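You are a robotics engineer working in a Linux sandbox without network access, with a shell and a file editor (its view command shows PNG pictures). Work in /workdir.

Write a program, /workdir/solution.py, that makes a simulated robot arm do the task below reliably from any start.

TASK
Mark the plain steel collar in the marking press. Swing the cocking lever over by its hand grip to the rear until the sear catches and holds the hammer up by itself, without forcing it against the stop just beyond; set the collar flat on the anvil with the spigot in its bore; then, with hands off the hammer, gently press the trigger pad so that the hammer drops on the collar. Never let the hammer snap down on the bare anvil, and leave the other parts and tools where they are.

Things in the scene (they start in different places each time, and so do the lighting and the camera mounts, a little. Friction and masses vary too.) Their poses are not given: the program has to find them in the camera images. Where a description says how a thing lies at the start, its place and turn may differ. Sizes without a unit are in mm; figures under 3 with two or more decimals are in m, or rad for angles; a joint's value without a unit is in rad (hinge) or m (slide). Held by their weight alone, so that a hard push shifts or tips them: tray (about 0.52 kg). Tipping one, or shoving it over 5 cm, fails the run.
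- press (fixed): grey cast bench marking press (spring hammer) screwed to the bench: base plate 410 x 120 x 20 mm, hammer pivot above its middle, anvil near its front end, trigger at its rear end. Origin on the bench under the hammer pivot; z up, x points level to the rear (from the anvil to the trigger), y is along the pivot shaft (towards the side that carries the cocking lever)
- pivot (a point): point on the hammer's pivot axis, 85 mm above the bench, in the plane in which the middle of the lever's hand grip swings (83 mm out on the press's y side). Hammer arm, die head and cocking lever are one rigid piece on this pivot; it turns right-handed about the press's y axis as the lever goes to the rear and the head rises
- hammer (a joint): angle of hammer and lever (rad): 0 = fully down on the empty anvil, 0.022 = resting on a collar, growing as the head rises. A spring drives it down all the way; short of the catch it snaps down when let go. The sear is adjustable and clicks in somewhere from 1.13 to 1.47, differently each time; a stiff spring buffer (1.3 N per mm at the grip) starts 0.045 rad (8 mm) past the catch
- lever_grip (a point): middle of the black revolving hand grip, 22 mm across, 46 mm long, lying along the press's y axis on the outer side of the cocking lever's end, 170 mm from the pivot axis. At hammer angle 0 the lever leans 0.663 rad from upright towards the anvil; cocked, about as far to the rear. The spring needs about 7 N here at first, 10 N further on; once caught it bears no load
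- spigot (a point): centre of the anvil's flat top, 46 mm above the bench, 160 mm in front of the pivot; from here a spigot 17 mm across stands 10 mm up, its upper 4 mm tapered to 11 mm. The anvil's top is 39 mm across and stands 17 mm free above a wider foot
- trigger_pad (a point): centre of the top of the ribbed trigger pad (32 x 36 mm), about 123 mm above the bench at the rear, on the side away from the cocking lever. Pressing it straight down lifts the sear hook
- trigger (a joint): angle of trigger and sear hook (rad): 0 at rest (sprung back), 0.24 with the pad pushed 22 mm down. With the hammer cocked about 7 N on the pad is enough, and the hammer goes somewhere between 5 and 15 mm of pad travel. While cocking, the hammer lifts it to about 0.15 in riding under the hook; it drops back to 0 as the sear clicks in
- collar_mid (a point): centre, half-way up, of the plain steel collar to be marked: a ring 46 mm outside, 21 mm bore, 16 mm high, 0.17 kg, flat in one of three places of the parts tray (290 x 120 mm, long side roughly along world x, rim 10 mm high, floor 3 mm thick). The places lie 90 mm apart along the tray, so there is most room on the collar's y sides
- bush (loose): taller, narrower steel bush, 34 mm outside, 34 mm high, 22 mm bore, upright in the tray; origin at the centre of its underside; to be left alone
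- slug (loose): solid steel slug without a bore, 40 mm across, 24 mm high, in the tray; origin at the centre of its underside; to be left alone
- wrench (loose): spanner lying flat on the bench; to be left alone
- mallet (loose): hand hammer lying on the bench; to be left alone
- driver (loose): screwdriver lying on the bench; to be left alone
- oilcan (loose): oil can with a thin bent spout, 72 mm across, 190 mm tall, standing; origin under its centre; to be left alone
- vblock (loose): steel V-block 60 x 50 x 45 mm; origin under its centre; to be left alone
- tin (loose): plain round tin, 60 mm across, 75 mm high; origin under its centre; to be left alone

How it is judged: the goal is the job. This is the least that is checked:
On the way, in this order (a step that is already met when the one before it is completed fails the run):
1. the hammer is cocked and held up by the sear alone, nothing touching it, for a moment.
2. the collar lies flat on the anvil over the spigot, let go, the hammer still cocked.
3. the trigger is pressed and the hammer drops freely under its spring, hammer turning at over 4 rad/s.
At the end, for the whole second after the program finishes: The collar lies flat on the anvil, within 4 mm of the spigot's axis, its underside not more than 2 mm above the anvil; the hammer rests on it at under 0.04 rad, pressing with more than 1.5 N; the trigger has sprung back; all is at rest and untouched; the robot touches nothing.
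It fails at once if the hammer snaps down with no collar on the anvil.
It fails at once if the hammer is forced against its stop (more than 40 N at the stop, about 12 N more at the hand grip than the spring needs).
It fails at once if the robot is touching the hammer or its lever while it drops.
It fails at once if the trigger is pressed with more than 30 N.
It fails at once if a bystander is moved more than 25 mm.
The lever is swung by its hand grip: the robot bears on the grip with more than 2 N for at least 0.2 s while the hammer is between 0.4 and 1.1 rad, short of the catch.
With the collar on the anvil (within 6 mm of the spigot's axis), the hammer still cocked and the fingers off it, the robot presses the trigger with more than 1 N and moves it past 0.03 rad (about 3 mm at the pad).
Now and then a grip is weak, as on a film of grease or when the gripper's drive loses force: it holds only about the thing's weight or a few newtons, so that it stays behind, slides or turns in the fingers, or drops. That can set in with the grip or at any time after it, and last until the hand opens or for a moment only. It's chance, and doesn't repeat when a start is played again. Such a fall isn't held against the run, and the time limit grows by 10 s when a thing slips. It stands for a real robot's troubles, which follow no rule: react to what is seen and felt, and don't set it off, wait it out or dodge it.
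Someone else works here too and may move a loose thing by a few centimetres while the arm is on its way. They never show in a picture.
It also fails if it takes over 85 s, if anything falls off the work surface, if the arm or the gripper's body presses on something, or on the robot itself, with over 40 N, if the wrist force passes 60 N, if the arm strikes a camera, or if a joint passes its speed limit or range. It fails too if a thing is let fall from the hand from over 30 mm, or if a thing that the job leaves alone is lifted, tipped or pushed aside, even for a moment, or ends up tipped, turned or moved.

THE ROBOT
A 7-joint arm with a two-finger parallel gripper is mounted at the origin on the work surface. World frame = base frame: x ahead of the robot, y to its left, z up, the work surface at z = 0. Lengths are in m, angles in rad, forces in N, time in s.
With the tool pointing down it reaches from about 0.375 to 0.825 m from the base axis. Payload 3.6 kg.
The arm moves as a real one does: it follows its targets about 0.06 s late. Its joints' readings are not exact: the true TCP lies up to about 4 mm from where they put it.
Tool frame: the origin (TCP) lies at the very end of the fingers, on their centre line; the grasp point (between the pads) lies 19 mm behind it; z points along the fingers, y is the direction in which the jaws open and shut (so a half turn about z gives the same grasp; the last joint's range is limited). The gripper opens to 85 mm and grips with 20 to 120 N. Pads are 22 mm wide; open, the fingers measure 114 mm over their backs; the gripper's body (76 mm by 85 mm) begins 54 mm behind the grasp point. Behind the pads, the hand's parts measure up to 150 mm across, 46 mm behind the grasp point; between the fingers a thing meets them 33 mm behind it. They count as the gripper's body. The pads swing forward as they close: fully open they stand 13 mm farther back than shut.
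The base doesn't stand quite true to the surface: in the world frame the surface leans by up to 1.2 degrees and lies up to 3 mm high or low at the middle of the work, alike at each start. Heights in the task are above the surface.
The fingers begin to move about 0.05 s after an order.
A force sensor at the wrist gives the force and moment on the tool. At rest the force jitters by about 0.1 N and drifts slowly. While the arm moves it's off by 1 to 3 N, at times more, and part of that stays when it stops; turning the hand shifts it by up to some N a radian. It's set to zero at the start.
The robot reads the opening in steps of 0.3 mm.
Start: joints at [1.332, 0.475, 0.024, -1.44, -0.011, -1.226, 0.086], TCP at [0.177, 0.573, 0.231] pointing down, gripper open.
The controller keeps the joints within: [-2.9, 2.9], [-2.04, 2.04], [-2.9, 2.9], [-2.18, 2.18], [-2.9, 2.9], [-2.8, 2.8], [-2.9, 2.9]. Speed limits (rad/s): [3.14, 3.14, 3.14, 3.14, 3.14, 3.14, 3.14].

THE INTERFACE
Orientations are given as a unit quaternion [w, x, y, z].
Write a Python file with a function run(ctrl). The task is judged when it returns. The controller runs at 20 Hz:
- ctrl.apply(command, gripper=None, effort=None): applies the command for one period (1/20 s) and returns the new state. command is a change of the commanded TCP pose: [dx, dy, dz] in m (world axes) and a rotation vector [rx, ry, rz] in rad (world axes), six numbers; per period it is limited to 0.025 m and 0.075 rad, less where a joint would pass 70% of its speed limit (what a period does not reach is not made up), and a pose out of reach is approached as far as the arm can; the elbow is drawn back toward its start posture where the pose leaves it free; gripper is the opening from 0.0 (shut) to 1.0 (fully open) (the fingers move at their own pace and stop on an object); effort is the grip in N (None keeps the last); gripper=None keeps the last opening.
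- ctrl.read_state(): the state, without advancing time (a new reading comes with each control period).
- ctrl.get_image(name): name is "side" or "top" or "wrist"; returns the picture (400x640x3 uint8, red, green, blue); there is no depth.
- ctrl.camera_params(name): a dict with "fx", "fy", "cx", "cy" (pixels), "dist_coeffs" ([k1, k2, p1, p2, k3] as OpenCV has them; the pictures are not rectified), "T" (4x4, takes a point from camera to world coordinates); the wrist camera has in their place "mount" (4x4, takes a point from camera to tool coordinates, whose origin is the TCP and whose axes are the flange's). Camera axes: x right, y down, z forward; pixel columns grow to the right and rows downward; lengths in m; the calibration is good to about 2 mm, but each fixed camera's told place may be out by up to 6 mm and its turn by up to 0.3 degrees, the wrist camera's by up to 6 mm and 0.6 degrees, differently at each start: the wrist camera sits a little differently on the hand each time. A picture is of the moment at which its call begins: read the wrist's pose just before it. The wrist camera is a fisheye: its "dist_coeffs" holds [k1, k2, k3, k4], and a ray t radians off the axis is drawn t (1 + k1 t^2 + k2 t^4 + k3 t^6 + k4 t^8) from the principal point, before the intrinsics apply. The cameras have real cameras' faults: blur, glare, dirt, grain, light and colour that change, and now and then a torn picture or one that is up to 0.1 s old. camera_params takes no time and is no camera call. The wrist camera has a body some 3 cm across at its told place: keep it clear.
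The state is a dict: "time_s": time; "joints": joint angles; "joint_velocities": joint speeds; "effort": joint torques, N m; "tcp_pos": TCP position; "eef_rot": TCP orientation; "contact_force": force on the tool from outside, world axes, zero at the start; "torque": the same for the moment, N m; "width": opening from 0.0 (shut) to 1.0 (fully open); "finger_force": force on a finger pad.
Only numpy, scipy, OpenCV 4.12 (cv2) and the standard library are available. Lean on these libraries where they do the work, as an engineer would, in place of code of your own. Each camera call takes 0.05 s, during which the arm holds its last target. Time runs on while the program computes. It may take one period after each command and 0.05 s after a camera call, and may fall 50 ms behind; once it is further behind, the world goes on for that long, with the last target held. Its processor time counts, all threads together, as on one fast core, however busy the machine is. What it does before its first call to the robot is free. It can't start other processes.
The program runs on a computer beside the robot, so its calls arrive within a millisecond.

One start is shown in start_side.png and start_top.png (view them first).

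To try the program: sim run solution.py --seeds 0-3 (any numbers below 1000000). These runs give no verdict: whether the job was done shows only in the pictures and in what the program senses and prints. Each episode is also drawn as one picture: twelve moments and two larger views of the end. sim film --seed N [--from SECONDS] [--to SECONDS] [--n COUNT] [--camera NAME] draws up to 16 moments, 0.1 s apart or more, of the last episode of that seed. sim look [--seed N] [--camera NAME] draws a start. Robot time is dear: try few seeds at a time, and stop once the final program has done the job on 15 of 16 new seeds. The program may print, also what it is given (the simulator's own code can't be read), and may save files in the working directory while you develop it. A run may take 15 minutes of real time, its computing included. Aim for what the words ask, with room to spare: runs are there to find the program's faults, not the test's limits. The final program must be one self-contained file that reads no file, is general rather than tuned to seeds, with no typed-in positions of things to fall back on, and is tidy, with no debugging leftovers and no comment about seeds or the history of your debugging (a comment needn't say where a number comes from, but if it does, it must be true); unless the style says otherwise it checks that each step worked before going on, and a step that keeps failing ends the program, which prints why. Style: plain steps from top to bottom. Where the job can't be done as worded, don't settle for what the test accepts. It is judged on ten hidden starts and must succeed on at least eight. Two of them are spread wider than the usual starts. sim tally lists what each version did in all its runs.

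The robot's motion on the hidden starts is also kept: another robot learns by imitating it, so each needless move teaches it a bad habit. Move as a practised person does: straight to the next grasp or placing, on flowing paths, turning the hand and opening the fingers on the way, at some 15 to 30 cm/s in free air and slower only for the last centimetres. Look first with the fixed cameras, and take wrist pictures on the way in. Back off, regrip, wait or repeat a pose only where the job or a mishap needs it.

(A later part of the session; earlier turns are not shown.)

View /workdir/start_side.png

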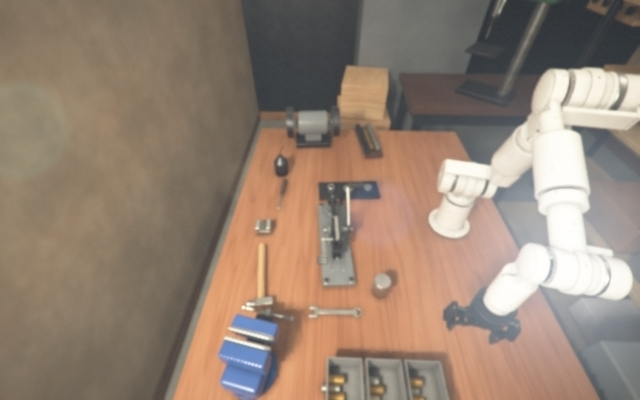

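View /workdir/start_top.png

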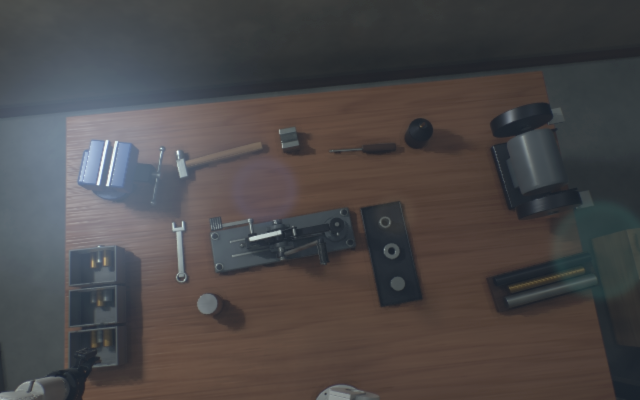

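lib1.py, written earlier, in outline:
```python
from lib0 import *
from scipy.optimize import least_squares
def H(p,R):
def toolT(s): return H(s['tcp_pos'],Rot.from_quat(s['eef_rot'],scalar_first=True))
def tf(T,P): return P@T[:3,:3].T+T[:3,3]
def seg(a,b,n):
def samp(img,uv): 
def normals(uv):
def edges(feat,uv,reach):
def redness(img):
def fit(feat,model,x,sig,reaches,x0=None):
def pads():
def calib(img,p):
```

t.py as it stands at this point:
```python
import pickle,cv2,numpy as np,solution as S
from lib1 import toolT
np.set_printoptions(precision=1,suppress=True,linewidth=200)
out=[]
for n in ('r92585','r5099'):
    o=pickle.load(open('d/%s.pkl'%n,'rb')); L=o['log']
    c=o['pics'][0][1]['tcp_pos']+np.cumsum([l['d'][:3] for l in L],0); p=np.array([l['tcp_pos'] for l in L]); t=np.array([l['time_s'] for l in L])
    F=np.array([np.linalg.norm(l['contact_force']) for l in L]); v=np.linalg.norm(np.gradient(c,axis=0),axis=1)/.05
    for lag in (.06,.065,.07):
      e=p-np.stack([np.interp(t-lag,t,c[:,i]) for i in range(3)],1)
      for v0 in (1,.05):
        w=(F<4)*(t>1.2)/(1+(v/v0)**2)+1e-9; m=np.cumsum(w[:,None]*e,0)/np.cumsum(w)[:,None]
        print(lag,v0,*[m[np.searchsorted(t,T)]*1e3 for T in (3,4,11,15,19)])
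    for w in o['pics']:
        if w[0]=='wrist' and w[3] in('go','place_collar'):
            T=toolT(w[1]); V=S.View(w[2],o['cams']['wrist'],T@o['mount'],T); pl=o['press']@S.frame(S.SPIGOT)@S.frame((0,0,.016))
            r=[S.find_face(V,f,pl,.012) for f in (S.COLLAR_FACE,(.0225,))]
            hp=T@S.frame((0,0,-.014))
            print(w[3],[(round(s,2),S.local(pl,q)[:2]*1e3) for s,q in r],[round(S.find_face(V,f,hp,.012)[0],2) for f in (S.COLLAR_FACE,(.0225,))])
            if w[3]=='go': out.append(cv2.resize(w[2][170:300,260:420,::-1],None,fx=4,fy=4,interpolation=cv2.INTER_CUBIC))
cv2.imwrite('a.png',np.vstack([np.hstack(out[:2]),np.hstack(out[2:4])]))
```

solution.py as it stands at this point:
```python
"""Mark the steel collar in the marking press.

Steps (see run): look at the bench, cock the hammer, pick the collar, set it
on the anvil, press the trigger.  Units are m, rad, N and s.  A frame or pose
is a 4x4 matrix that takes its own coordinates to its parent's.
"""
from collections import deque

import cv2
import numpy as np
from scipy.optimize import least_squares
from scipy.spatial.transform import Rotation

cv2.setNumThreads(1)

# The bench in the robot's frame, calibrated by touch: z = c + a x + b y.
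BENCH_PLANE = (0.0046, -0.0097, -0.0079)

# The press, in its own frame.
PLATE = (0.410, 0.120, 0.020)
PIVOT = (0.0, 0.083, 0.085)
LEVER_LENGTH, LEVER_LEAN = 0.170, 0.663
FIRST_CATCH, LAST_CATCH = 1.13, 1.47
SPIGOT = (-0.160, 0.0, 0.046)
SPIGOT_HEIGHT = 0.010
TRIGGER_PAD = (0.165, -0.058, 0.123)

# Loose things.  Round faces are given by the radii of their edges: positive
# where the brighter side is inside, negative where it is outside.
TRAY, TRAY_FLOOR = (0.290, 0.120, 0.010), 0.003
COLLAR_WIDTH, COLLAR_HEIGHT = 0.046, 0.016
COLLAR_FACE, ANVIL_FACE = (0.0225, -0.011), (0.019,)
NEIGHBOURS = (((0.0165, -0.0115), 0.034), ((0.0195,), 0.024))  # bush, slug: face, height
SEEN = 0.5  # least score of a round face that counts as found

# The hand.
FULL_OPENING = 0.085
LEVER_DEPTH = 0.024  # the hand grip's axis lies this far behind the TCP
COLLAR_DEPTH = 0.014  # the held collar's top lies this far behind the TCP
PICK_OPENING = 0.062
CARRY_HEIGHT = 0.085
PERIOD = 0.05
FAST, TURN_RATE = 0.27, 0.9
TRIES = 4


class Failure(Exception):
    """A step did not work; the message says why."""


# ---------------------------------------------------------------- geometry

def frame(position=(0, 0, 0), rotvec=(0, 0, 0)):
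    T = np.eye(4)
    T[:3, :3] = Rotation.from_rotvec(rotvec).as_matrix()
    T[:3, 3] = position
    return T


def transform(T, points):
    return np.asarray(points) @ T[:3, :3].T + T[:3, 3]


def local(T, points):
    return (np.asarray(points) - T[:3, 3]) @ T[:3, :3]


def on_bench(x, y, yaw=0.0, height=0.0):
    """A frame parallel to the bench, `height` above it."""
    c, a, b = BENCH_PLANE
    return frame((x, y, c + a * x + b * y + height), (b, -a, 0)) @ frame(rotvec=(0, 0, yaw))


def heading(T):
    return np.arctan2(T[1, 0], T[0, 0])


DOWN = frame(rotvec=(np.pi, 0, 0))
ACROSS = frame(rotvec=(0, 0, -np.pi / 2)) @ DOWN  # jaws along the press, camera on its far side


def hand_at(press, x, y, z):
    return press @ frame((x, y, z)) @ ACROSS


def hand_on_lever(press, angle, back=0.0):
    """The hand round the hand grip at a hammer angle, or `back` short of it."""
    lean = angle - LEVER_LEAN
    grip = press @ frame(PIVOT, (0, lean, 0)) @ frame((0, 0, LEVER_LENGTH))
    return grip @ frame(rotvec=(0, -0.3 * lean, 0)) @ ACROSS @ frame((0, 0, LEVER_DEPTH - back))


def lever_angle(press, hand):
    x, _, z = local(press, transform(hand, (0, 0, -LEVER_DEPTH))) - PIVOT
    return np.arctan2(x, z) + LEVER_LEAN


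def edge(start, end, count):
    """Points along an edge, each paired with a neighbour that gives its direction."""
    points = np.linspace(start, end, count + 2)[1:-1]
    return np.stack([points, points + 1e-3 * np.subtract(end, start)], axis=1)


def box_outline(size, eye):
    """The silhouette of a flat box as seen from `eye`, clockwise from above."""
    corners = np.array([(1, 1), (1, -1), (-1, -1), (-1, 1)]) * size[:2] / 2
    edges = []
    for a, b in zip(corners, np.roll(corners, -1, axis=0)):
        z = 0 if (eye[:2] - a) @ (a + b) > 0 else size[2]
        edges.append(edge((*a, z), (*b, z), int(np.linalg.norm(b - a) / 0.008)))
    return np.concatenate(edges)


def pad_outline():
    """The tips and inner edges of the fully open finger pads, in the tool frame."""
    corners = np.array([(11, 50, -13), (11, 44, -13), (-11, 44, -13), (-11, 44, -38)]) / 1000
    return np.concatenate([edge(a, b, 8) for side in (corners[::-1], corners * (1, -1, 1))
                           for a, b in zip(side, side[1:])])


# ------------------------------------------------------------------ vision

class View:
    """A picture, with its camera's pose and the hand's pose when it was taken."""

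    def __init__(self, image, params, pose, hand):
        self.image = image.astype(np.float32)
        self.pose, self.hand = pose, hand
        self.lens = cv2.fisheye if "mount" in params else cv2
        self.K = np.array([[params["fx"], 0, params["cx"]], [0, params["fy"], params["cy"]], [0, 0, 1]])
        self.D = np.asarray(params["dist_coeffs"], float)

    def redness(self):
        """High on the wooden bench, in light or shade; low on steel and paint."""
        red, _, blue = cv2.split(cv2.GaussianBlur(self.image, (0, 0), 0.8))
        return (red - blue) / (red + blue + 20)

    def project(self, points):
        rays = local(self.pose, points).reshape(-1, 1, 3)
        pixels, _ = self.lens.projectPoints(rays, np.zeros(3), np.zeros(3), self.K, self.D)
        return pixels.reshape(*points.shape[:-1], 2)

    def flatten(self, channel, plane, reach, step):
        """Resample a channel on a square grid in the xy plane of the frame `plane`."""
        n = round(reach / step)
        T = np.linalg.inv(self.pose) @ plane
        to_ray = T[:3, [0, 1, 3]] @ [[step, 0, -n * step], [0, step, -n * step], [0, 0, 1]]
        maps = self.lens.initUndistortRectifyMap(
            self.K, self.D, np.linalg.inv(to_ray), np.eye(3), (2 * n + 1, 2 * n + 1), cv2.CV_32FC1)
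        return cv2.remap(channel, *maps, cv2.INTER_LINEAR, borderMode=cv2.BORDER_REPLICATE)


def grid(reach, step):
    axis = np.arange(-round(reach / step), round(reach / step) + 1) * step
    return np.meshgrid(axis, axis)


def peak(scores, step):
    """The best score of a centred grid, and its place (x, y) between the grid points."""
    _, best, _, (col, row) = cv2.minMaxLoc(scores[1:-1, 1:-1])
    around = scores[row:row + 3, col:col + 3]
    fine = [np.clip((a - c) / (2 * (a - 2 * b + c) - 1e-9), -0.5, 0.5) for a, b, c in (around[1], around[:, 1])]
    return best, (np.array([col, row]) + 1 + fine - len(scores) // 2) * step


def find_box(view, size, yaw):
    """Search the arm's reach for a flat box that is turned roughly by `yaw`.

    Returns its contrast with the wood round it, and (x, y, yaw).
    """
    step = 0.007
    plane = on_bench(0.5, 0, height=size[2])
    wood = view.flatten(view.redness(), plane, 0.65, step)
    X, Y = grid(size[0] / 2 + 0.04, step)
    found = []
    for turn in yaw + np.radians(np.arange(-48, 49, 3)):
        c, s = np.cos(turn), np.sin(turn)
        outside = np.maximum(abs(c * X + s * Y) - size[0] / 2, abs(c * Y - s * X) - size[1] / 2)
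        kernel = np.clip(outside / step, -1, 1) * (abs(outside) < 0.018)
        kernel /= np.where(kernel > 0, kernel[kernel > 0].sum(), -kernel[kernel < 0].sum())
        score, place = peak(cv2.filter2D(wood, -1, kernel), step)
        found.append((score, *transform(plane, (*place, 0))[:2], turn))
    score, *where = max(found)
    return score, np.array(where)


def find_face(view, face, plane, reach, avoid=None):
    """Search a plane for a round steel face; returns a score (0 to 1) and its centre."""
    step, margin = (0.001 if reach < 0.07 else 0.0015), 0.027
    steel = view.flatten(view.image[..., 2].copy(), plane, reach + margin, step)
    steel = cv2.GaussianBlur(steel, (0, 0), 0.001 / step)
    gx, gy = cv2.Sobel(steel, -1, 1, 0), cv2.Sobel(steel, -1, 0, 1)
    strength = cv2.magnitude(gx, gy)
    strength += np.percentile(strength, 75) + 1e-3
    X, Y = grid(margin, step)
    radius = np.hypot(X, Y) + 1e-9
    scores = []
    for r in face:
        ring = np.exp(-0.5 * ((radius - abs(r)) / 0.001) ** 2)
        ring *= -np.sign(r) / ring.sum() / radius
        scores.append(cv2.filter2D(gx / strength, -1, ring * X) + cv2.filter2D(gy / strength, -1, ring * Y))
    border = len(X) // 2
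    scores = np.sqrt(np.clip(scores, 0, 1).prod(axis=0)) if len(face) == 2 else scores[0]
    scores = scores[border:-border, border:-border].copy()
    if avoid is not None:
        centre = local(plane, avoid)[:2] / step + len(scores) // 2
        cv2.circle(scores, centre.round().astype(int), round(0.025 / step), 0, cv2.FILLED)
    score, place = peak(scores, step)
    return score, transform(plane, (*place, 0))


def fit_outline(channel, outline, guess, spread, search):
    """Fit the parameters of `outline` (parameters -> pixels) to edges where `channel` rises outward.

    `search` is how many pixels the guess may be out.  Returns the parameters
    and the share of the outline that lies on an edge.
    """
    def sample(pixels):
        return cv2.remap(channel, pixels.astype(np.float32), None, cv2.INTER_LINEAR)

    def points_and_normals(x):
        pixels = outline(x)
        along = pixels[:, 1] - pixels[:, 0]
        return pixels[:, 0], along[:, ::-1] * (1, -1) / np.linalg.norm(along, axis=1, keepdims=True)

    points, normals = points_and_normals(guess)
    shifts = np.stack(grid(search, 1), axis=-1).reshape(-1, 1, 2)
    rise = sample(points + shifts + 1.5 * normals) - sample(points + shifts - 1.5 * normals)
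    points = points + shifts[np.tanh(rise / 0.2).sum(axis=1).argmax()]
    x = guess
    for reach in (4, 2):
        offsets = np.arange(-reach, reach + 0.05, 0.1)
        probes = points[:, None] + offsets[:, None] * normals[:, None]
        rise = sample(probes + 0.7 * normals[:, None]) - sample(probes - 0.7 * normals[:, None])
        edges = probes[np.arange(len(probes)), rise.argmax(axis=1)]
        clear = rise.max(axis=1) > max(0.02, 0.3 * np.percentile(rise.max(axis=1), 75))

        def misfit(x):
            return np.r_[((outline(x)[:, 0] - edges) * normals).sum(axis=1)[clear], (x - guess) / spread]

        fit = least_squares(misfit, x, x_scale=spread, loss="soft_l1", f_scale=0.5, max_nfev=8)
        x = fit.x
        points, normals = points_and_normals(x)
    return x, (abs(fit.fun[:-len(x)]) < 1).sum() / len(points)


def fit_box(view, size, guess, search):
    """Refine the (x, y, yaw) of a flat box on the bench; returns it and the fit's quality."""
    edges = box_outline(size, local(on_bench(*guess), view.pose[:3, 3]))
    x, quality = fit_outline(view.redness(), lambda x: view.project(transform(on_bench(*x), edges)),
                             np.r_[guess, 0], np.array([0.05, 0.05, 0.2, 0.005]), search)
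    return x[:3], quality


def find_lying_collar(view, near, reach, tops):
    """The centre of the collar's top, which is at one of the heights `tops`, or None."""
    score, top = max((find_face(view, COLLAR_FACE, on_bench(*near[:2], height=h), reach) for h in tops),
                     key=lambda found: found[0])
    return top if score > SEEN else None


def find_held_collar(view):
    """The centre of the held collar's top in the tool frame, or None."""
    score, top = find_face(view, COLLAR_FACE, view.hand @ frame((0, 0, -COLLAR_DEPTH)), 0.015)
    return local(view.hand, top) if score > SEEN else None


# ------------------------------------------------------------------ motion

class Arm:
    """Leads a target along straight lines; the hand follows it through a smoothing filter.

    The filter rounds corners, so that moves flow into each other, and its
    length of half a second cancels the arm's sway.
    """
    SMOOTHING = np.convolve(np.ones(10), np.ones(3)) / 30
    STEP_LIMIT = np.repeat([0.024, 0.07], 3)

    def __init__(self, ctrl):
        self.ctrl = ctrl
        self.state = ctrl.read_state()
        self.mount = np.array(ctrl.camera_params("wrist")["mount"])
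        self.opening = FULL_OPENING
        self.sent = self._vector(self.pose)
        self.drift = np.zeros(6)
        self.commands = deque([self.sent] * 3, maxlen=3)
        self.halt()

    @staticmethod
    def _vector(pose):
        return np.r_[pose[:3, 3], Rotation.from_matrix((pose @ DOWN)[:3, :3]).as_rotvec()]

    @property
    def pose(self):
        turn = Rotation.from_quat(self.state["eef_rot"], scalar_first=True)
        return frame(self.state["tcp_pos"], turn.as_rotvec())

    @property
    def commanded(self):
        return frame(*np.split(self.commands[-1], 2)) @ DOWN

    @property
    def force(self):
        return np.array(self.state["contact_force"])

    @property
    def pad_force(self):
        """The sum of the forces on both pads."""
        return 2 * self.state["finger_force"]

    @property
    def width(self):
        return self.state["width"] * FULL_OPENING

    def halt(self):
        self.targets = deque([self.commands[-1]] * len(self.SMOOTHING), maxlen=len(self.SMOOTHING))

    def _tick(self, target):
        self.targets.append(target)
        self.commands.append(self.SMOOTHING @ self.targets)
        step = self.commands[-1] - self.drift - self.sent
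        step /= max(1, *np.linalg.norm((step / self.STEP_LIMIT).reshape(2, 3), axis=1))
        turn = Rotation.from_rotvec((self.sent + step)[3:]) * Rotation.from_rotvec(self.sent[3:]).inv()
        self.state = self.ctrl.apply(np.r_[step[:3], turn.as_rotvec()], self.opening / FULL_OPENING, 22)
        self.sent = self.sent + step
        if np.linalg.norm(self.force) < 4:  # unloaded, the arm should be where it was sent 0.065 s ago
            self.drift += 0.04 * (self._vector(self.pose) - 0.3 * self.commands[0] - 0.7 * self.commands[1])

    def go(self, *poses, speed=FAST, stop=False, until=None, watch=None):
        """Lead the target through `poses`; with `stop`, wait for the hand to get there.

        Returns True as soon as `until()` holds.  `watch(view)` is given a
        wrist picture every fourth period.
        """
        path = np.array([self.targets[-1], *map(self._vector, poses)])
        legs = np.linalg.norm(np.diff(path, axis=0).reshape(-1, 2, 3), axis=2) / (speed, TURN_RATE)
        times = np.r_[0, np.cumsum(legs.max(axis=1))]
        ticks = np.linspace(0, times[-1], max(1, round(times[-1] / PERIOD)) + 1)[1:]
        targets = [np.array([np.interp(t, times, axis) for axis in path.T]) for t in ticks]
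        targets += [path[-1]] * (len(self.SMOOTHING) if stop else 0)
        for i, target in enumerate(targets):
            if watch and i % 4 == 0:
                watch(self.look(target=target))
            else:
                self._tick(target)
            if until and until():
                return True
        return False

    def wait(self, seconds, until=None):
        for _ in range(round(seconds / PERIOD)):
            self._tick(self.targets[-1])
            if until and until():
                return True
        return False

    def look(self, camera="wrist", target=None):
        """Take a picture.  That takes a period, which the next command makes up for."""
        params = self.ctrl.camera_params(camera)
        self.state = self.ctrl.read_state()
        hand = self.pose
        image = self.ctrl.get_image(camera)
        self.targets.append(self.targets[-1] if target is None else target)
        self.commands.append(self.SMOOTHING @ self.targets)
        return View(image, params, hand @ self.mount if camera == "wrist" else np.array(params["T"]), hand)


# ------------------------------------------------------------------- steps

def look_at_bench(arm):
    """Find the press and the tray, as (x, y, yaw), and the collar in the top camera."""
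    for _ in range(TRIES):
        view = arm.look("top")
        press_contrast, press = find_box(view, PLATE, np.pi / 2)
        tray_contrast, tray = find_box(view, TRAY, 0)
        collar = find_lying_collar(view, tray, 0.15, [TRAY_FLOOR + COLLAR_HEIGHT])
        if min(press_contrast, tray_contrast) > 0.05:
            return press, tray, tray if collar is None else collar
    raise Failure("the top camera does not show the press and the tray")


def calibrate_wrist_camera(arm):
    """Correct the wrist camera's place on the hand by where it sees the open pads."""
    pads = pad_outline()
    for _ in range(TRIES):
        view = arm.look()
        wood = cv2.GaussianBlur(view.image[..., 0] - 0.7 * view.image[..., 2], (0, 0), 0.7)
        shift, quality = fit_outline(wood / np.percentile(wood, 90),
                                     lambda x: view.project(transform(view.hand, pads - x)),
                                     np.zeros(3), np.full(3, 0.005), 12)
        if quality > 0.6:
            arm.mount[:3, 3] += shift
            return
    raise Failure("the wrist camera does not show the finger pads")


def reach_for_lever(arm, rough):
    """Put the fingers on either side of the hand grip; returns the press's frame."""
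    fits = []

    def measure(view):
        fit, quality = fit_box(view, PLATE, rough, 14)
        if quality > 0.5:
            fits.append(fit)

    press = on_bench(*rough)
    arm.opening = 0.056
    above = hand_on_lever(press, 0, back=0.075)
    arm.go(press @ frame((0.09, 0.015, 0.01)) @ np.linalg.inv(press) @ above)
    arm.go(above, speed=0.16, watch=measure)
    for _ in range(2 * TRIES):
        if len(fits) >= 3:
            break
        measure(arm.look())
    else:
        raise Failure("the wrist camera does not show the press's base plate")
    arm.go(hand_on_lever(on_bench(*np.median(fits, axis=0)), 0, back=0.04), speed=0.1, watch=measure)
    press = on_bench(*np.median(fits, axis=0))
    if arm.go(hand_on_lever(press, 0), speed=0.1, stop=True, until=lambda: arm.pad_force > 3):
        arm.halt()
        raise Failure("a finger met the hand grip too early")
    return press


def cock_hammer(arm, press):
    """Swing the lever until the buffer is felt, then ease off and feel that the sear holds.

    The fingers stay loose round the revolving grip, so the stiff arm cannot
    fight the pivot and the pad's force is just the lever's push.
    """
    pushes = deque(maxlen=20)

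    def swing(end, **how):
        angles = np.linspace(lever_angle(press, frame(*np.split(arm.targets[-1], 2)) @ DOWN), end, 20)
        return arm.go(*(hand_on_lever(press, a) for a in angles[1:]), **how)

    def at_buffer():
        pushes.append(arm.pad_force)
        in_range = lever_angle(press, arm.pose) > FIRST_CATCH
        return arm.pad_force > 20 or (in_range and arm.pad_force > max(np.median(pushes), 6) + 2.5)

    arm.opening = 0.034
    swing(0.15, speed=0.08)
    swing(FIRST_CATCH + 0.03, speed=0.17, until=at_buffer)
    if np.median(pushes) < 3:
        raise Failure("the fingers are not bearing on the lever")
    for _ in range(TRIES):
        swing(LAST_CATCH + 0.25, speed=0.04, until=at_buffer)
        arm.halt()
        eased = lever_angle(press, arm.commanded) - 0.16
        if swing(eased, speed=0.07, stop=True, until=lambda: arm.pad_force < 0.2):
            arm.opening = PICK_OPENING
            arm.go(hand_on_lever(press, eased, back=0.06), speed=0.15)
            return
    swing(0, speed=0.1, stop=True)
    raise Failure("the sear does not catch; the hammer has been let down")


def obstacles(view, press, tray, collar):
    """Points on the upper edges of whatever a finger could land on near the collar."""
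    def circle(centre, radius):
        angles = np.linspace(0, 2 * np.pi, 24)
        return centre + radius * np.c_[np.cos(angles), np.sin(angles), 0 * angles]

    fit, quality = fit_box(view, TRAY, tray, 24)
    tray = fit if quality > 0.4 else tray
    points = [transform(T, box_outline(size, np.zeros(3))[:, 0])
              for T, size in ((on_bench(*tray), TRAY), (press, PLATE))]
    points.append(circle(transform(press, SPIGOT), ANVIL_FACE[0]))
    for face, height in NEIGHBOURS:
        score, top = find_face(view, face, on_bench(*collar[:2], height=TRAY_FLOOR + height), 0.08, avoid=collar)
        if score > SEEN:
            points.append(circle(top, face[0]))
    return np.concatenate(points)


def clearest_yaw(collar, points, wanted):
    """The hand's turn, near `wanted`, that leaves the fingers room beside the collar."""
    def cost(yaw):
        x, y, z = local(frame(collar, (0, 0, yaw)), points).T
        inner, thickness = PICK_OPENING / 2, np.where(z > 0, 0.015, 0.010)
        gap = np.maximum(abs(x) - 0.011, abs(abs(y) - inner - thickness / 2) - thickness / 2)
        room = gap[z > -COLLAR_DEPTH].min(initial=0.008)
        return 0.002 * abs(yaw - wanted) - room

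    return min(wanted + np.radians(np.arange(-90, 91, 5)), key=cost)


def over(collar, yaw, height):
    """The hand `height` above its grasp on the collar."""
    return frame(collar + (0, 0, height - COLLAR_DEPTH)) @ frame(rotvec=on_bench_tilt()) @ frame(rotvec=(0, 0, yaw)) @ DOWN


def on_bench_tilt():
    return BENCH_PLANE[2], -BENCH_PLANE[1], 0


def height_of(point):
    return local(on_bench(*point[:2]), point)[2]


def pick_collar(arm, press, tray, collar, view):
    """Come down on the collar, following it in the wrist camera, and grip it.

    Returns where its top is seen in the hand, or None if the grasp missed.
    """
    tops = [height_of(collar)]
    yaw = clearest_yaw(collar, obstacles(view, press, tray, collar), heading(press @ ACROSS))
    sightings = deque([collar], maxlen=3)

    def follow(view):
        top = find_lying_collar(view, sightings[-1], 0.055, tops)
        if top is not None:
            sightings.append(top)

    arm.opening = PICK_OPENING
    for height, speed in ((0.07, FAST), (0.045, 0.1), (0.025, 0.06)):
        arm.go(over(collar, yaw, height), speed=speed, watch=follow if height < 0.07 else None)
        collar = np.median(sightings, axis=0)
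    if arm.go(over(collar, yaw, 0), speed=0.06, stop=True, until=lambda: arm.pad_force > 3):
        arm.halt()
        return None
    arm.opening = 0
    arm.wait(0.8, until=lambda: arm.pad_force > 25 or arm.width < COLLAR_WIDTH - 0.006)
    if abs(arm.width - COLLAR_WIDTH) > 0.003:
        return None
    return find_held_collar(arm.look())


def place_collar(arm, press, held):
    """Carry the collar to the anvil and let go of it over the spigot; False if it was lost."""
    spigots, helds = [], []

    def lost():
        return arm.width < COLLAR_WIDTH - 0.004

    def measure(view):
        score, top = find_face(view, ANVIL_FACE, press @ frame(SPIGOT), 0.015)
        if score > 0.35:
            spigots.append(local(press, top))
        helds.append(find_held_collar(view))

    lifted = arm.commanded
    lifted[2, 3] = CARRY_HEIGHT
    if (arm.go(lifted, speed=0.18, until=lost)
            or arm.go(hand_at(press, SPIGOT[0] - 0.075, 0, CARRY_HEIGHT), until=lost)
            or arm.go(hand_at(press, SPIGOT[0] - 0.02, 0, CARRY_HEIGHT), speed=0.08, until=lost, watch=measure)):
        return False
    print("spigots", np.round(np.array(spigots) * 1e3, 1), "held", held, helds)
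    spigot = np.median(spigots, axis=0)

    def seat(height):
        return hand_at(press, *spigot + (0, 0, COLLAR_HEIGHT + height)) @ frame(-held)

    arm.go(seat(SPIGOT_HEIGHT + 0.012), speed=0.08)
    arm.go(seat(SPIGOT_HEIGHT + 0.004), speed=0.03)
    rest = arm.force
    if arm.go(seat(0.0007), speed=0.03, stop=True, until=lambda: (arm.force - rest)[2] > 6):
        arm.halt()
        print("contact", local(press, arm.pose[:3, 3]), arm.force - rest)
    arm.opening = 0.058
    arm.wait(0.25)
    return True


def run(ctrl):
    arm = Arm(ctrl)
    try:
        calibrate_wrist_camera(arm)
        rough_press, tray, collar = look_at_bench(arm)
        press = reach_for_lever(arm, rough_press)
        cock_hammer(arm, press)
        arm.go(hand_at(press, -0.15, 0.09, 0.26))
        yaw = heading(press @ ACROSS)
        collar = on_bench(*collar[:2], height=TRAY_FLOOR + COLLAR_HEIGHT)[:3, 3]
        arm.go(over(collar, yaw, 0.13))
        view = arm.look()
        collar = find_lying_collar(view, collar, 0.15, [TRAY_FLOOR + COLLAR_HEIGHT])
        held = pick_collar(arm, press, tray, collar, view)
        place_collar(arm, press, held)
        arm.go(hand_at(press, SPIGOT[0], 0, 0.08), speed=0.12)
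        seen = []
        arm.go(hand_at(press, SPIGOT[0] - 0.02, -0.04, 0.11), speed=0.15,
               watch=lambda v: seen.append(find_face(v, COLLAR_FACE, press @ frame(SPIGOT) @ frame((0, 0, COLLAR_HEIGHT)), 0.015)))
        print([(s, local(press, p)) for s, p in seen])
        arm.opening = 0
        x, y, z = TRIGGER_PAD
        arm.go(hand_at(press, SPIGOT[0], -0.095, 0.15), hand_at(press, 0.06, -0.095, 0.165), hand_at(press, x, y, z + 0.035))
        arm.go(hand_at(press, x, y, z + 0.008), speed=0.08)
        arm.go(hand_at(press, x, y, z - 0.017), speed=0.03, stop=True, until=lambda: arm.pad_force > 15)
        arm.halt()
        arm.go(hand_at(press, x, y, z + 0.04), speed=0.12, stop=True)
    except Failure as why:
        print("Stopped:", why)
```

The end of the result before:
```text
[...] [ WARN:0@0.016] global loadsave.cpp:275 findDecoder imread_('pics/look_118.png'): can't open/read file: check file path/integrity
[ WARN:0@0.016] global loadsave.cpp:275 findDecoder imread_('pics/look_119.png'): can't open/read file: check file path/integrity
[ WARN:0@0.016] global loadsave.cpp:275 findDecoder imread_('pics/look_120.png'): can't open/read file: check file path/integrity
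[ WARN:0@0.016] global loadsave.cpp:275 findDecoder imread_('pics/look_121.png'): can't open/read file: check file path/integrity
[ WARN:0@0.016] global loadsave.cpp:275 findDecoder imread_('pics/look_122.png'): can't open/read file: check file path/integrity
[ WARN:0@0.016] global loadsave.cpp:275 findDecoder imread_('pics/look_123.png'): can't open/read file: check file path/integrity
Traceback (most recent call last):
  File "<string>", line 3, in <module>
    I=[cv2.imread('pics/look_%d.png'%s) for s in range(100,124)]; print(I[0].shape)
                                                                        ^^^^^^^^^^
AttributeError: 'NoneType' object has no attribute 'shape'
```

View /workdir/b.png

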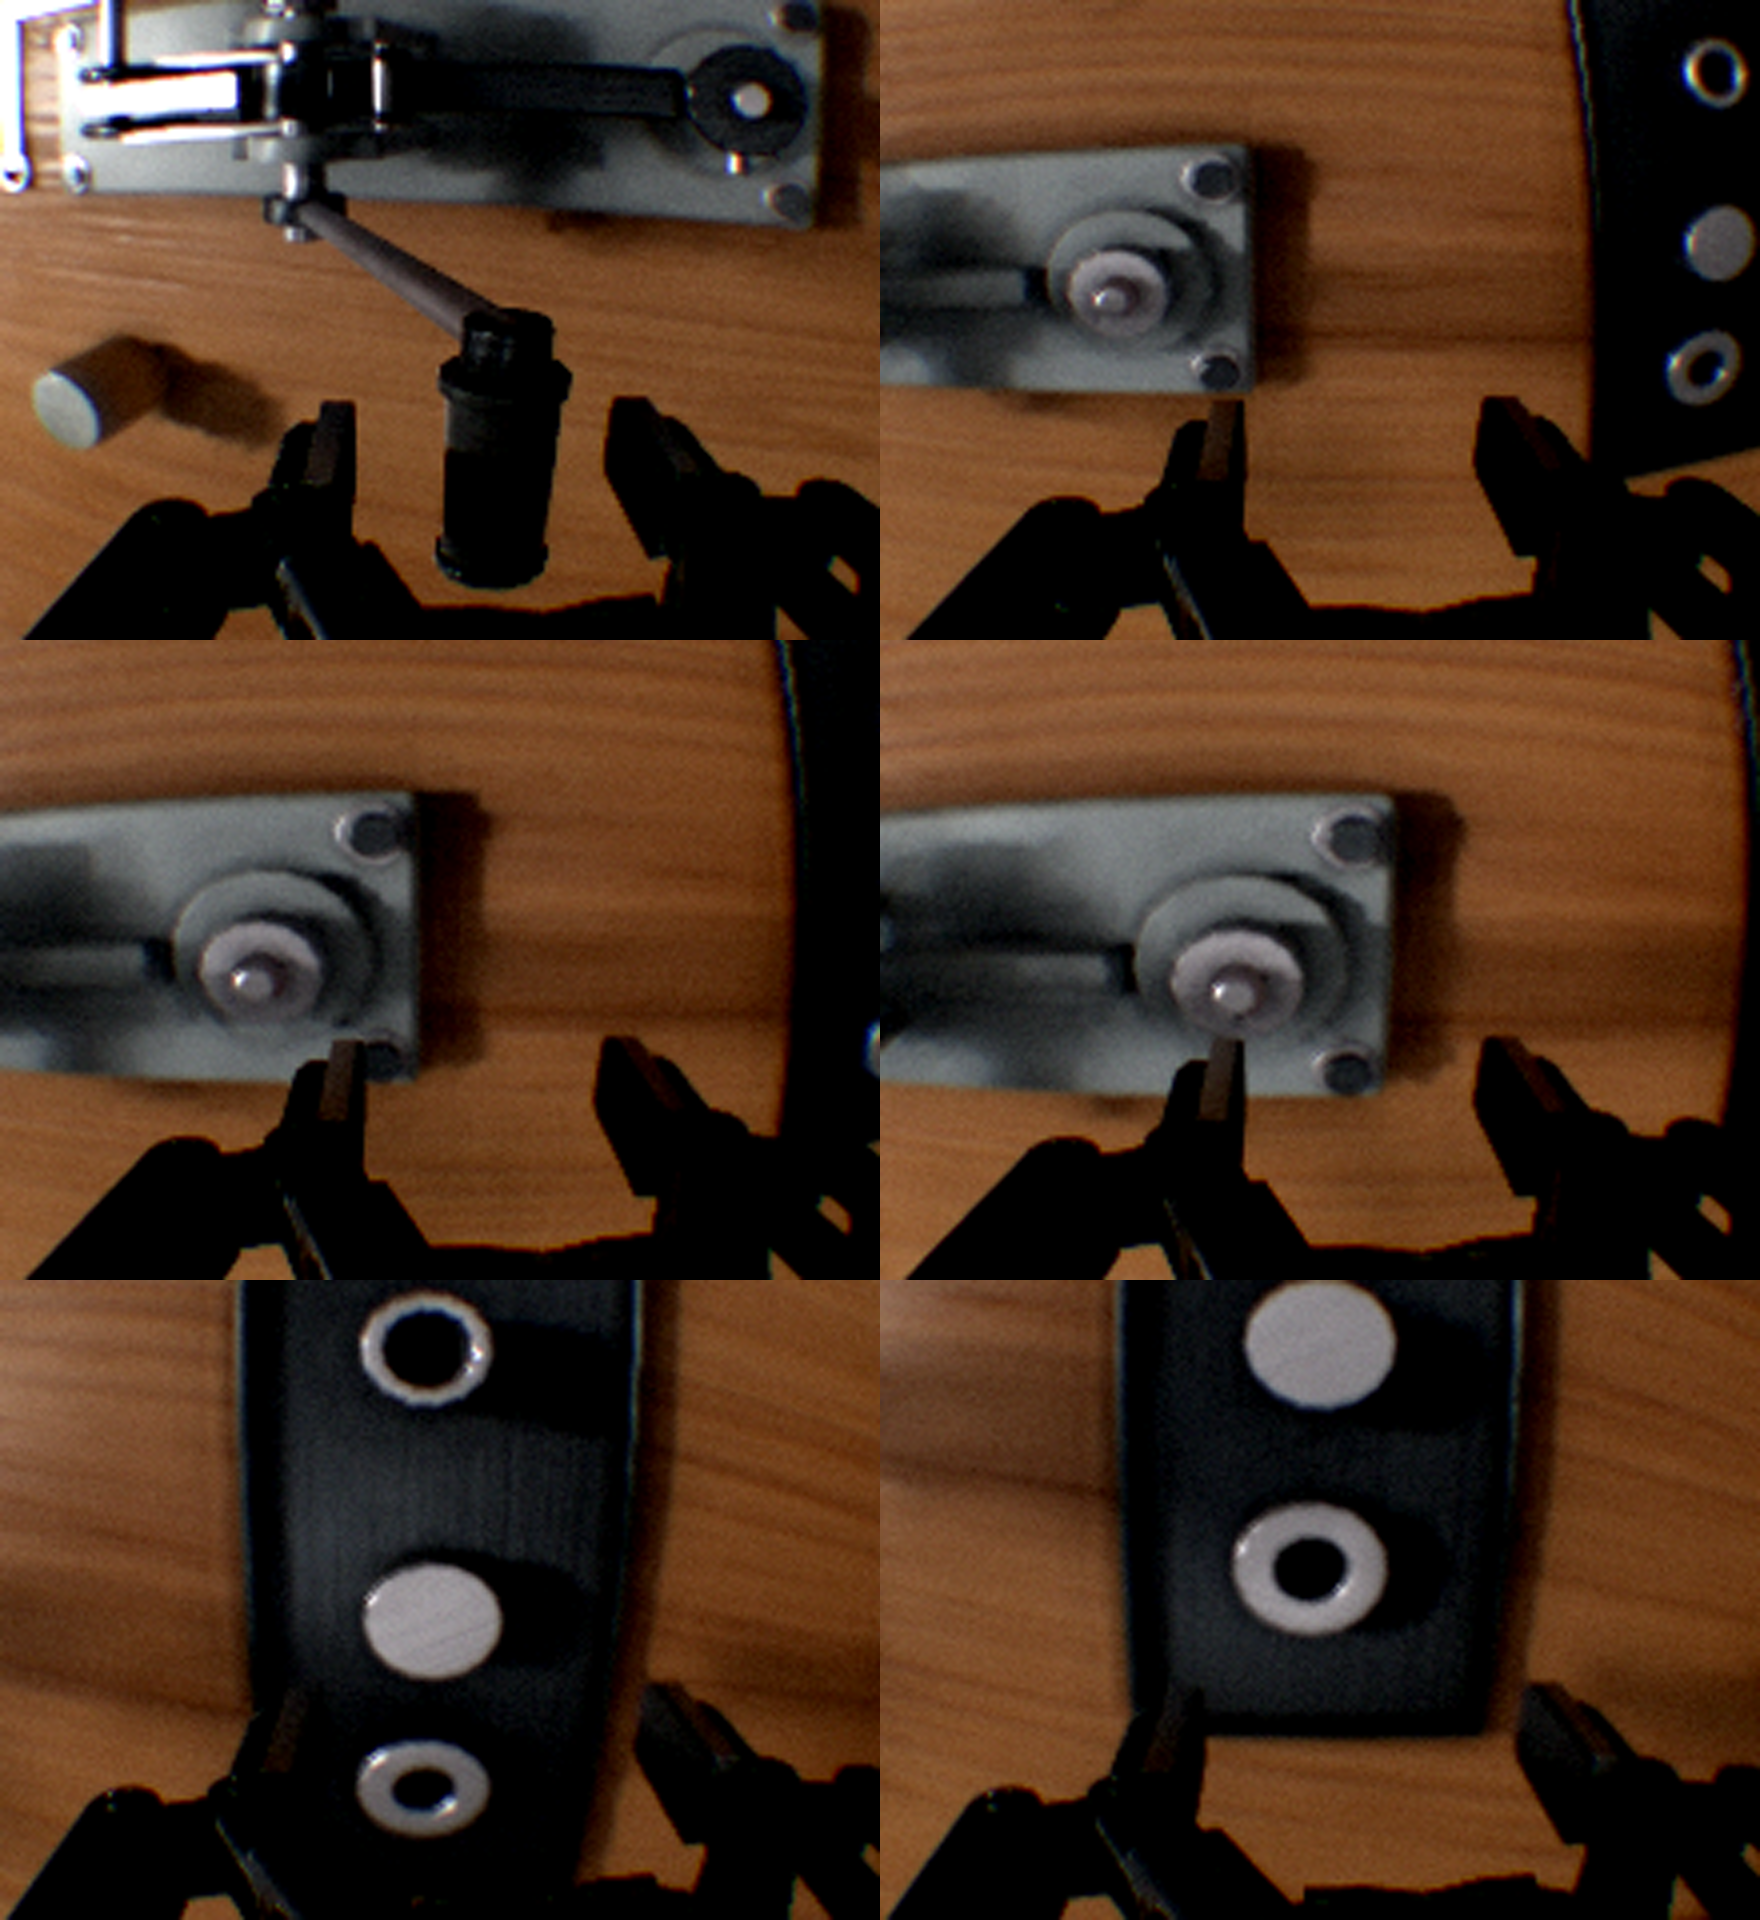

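```bash
cd /workdir; ls pics | head -50 | tr '\n' ' '; python3 -c "
import cv2,numpy as np,glob,os
F=sorted(glob.glob('pics/look_*.png'),key=os.path.getmtime)[-24:]
I=[cv2.imread(f) for f in F]; print(I[0].shape)
I=[cv2.resize(i,(640,400))[60:330,160:600] for i in I]
cv2.imwrite('b.png',np.vstack([np.hstack(I[i:i+4]) for i in range(0,24,4)]))"
```

View /workdir/b.png

```text
film_10_3.png film_11_3.png film_12_3.png film_14_3.png film_14_6.png film_9_3.png look_1.png look_10.png look_11.png look_12.png look_13.png look_14.png look_15.png look_16.png look_17.png look_18.png look_19.png look_2.png look_20.png look_21.png look_22.png look_23.png look_24.png look_25.png look_3.png look_4.png look_5.png look_6.png look_7.png look_8.png look_9.png (400, 640, 3)
```

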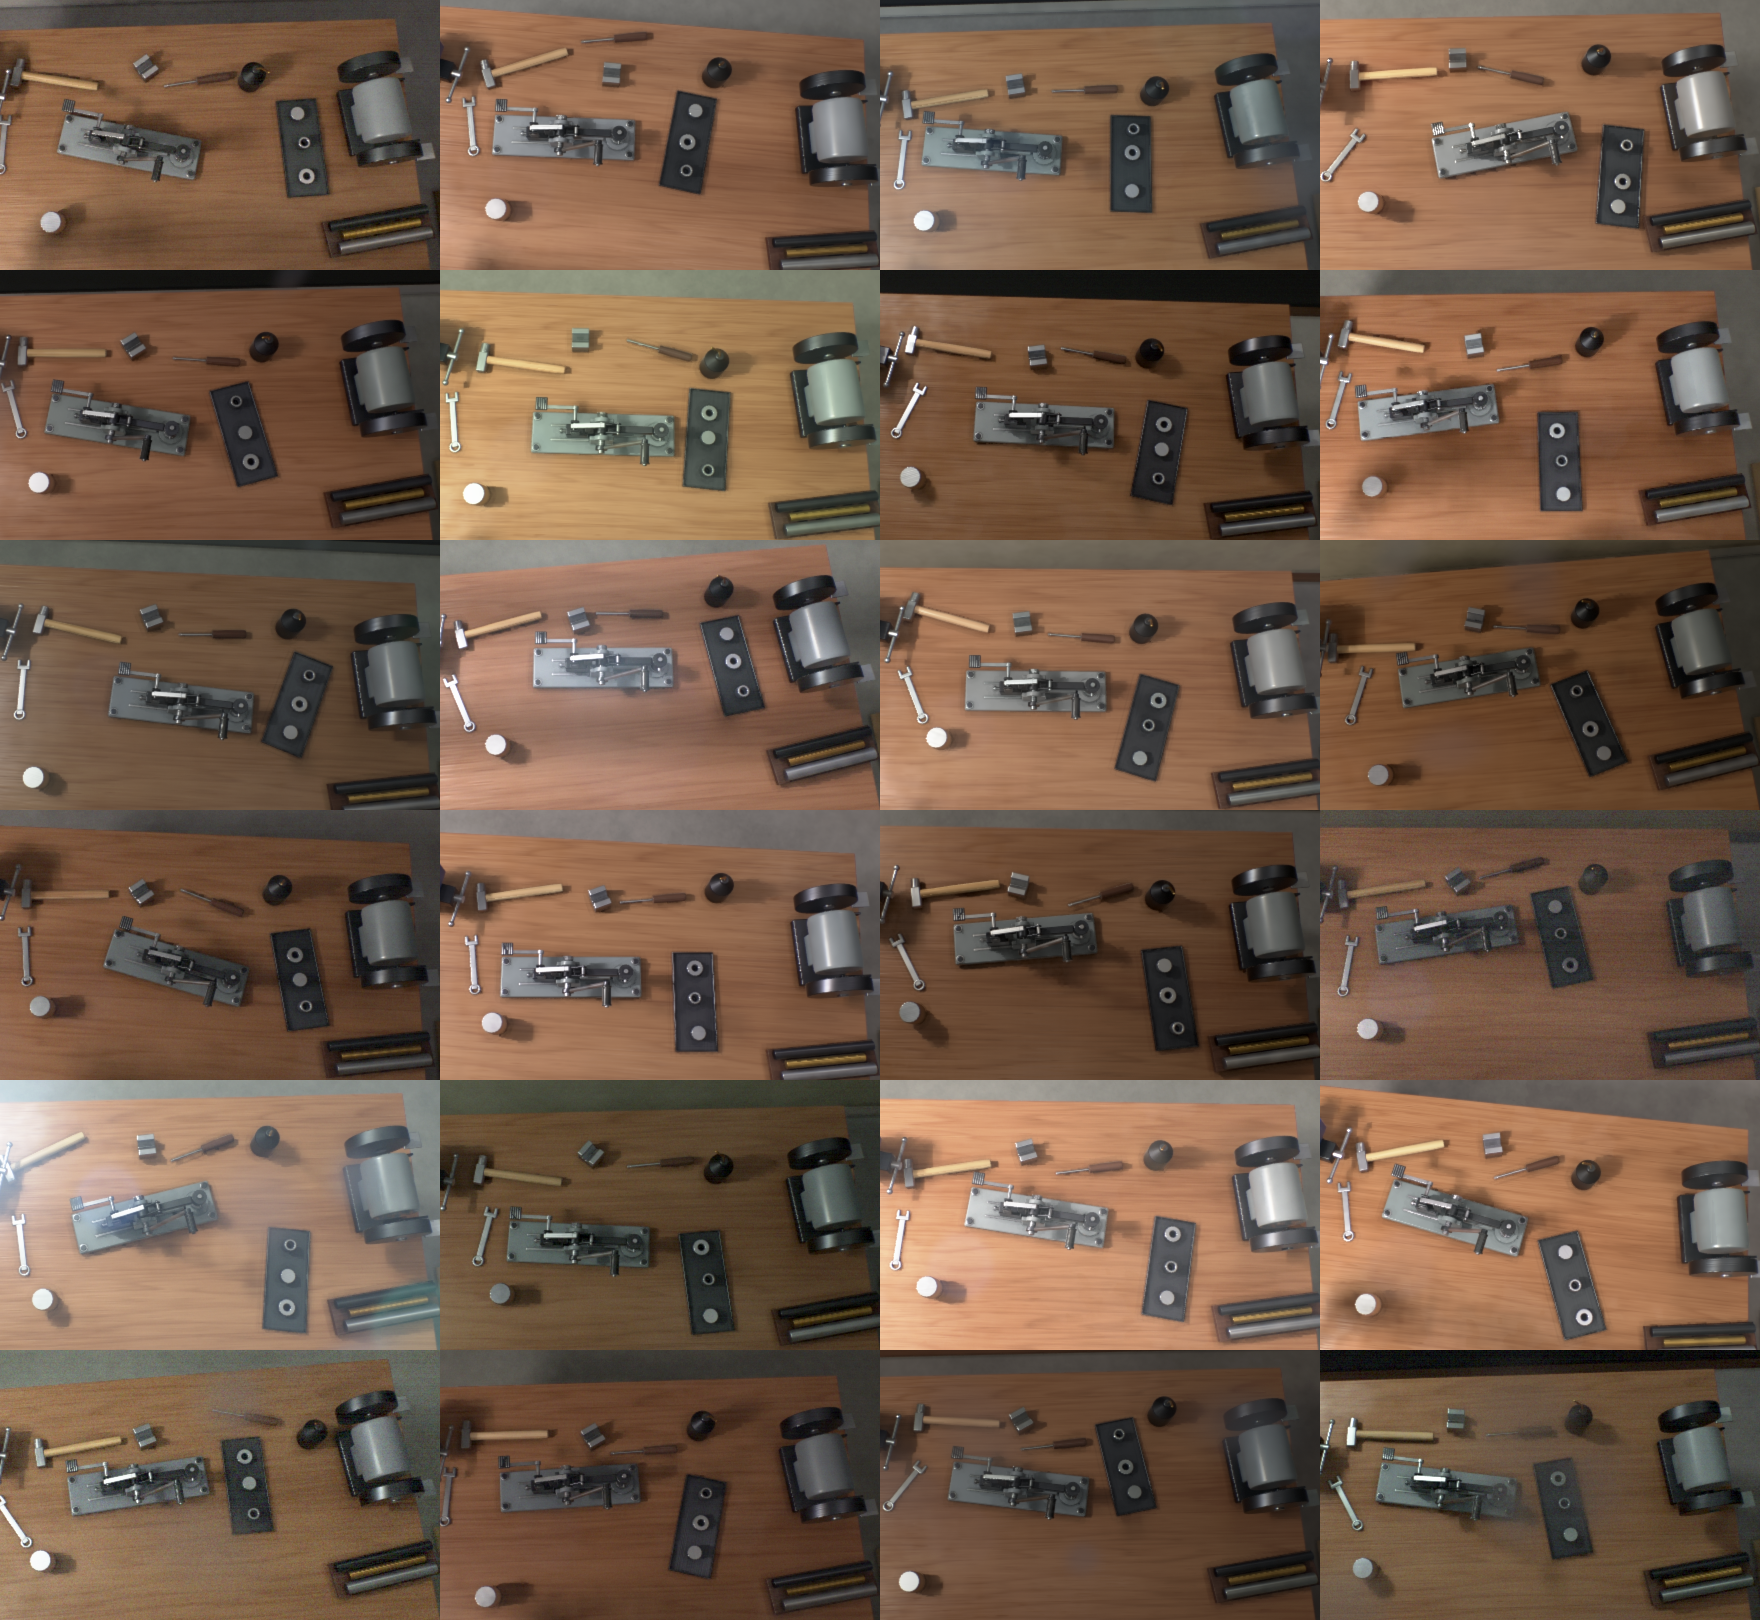

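```bash
cd /workdir; python3 - <<'E'
s=open('solution.py').read()
s=s.replace("steel = cv2.GaussianBlur(steel, (0, 0), 0.001 / step)","steel = np.log(cv2.GaussianBlur(steel, (0, 0), 0.001 / step) + LOGK)")
s=s.replace("np.percentile(strength, 75) + 1e-3","np.percentile(strength, PCT) + 1e-3")
s=s.replace("scores = np.sqrt(np.clip(scores, 0, 1).prod(axis=0)) if len(face) == 2 else scores[0]","scores = np.min(scores, axis=0)")
open('solution.py','w').write(s)
E
cat > t.py <<'E'
import pickle,cv2,numpy as np,solution as S
from lib1 import toolT
np.set_printoptions(precision=1,suppress=True,linewidth=200)
for S.LOGK,S.PCT in((1000,75),(20,75),(20,40),(1000,40)):
 print(S.LOGK,S.PCT)
 for n in ('r92585','r5099'):
    o=pickle.load(open('d/%s.pkl'%n,'rb'))
    for w in o['pics']:
        if w[0]=='wrist' and w[3] in('go','place_collar','pick_collar'):
            T=toolT(w[1]); V=S.View(w[2],o['cams']['wrist'],T@o['mount'],T); pl=o['press']@S.frame(S.SPIGOT)@S.frame((0,0,.016))
            if w[3]=='pick_collar':
                pl=S.on_bench(*T[:2,3],height=.019); s,c=S.find_face(V,S.COLLAR_FACE,pl,.05); print(round(s,2),round(S.find_face(V,S.COLLAR_FACE,pl,.2,avoid=c)[0],2),end=' | '); continue
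            r=[S.find_face(V,f,pl,.006) for f in (S.COLLAR_FACE,(-.011,))]+[S.find_face(V,S.ANVIL_FACE,o['press']@S.frame(S.SPIGOT),.012)]
            hp=T@S.frame((0,0,-.014))
            print(w[3][:5],[(round(s,2),S.local(pl,q)[:2]*1e3) for s,q in r],round(S.find_face(V,S.COLLAR_FACE,hp,.012)[0],2))
E
python3 t.py | sed 's/array//g'
```

```text
1000 75
0.86 0.42 | 0.87 0.36 | 0.87 0.37 | 0.87 0.44 | 0.71 0.57 | place [(0.06, ([-5.5, -2.7])), (0.06, ([-4.5, -2.7])), (0.55, ([ 0.6, -0.5]))] 0.54
place [(0.16, ([-5.5, -2.4])), (0.24, ([-5.5, -4.6])), (0.41, ([ 0.3, -0.9]))] 0.52
place [(0.14, ([-3. , -2.1])), (0.26, ([-3.9, -5.3])), (0.39, ([ 0.1, -0.8]))] 0.45
place [(0.16, ([-0.2, -2.1])), (0.3, ([-1.7, -4.3])), (0.38, ([ 0.6, -0.5]))] 0.44
go [(0.3, ([1.6, 0.7])), (0.52, ([-0.6, -1.4])), (0.17, ([-4.6,  4.5]))] 0.33
go [(0.21, ([-1.9, -1.5])), (0.56, ([-1.9,  1. ])), (0.16, ([-0.9, -1.1]))] 0.33
0.8 0.53 | 0.81 0.54 | 0.79 0.55 | 0.78 0.5 | 0.65 0.58 | place [(0.22, ([-5.4, -4.8])), (0.31, ([-5.5, -2.9])), (0.61, ([ 3.2, -0.2]))] 0.49
place [(0.2, ([-2.8, -5.5])), (0.2, ([-2.8, -5.5])), (0.44, ([3.5, 0.7]))] 0.52
place [(0.01, ([-2.1,  5.5])), (0.01, ([-2.1,  5.5])), (0.46, ([10.5, -6.1]))] 0.54
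place [(0.16, ([-2.8, -5.2])), (0.21, ([-0.9, -5.5])), (0.55, ([ 2.9, -0.5]))] 0.49
go [(0.34, ([3.1, 1.2])), (0.47, ([ 2.8, -0.2])), (0.25, ([-3.6, 10.1]))] 0.34
go [(0.34, ([3.2, 1.4])), (0.5, ([ 3.1, -0.4])), (0.21, ([-3. ,  8.5]))] 0.33
20 75
0.74 0.46 | 0.75 0.38 | 0.75 0.38 | 0.75 0.46 | 0.73 0.64 | place [(0.05, ([-5.5, -2.9])), (0.08, ([ 5.5, -5.5])), (0.49, ([ 0.4, -0.6]))] 0.52
place [(0.18, ([-5.5, -2.7])), (0.23, ([-5.5, -4.5])), (0.39, ([ 0., -1.]))] 0.5
place [(0.16, ([-3.4, -2.2])), (0.25, ([-3.9, -5. ])), (0.37, ([-0.1, -0.9]))] 0.43
place [(0.16, ([-0.1, -2.7])), (0.28, ([-1.8, -4.1])), (0.35, ([ 0.5, -0.9]))] 0.41
go [(0.26, ([1.6, 0.8])), (0.5, ([-0.6, -1.4])), (0.16, ([-4.9,  4.2]))] 0.3
go [(0.2, ([-1.8, -2.3])), (0.58, ([-1.9,  1. ])), (0.13, ([-1.2, -1.6]))] 0.31
0.67 0.49 | 0.65 0.51 | 0.65 0.53 | 0.62 0.48 | 0.58 0.42 | place [(0.21, ([-5.5, -4.7])), (0.28, ([-5.5, -2.9])), (0.56, ([ 3.1, -0.3]))] 0.4
place [(0.18, ([-2.5, -5.5])), (0.18, ([-2.5, -5.5])), (0.39, ([3.4, 0.4]))] 0.47
place [(0.01, ([-2.3,  5.5])), (0.01, ([-2.3,  5.5])), (0.42, ([10.3, -6.3]))] 0.49
place [(0.16, ([-2.7, -5.2])), (0.19, ([-1.1, -5.5])), (0.47, ([ 2.8, -0.6]))] 0.46
go [(0.32, ([2.8, 1.2])), (0.43, ([ 2.8, -0.3])), (0.22, ([-11.5,   6. ]))] 0.3
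go [(0.31, ([3. , 1.4])), (0.46, ([ 3.2, -0.5])), (0.18, ([-3.3,  7.7]))] 0.29
20 40
0.88 0.6 | 0.9 0.44 | 0.9 0.45 | 0.9 0.52 | 0.94 0.78 | place [(0.06, ([-5.5, -2.9])), (0.12, ([ 5.5, -5.5])), (0.7, ([ 0.4, -0.5]))] 0.76
place [(0.23, ([-5.5, -2.2])), (0.32, ([-5.5, -4.6])), (0.53, ([-0. , -1.1]))] 0.72
place [(0.18, ([-2.4, -2. ])), (0.37, ([-3.9, -5.1])), (0.49, ([-0.1, -1. ]))] 0.64
place [(0.2, ([-0. , -1.9])), (0.45, ([-1.7, -4. ])), (0.45, ([ 0.5, -0.7]))] 0.61
go [(0.4, ([1.7, 0.7])), (0.7, ([-0.6, -1.5])), (0.22, ([-4.7,  4.4]))] 0.47
go [(0.3, ([-1.5, -2.8])), (0.76, ([-1.8,  0.9])), (0.21, ([-1.3, -1.6]))] 0.44
0.82 0.63 | 0.82 0.65 | 0.81 0.68 | 0.79 0.62 | 0.71 0.6 | place [(0.3, ([-5.5, -4.6])), (0.42, ([-5.5, -2.8])), (0.74, ([ 3.1, -0.2]))] 0.57
place [(0.27, ([-3.5, -5.5])), (0.27, ([-3.5, -5.5])), (0.58, ([3.6, 0.7]))] 0.64
place [(0.04, ([-2.2,  5.5])), (0.04, ([-2.2,  5.5])), (0.62, ([10.6, -5.7]))] 0.67
place [(0.22, ([-2.8, -5.2])), (0.29, ([-0.8, -5.5])), (0.69, ([ 2.9, -0.5]))] 0.65
go [(0.46, ([3.1, 1.1])), (0.57, ([ 2.8, -0.2])), (0.33, ([-3.5, 10.1]))] 0.45
go [(0.45, ([3.2, 1.5])), (0.62, ([ 3.1, -0.5])), (0.28, ([-3.1,  8.5]))] 0.4
1000 40
0.93 0.53 | 0.94 0.41 | 0.94 0.41 | 0.94 0.5 | 0.88 0.74 | place [(0.07, ([-5.5, -2.8])), (0.08, ([ 5.5, -5.5])), (0.71, ([ 0.4, -0.5]))] 0.76
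place [(0.22, ([-5.5, -2.1])), (0.32, ([-5.5, -4.6])), (0.53, ([ 0.1, -1. ]))] 0.7
place [(0.16, ([-2.1, -1.8])), (0.36, ([-3.9, -5.3])), (0.48, ([ 0. , -0.9]))] 0.64
place [(0.19, ([-0.4, -1.4])), (0.45, ([-1.7, -4.1])), (0.45, ([ 0.6, -0.6]))] 0.61
go [(0.42, ([1.7, 0.7])), (0.7, ([-0.7, -1.6])), (0.22, ([-4.5,  4.7]))] 0.46
go [(0.3, ([-1.6, -2.6])), (0.74, ([-1.9,  0.9])), (0.23, ([-1. , -1.2]))] 0.45
0.88 0.61 | 0.88 0.62 | 0.87 0.65 | 0.86 0.59 | 0.75 0.67 | place [(0.3, ([-5.5, -4.7])), (0.43, ([-5.5, -2.8])), (0.76, ([ 3.1, -0.2]))] 0.64
place [(0.28, ([-4.2, -5.5])), (0.28, ([-4.2, -5.5])), (0.61, ([3.7, 0.8]))] 0.67
place [(0.05, ([-2.2,  5.5])), (0.05, ([-2.2,  5.5])), (0.65, ([10.6, -5.6]))] 0.7
place [(0.22, ([-2.8, -5.2])), (0.31, ([-0.7, -5.5])), (0.73, ([ 3. , -0.5]))] 0.67
go [(0.48, ([3.3, 1.4])), (0.6, ([ 2.8, -0.1])), (0.38, ([-3.2, 10.5]))] 0.48
go [(0.47, ([3.3, 1.5])), (0.64, ([ 3.2, -0.4])), (0.32, ([-2.9,  9.1]))] 0.42
```

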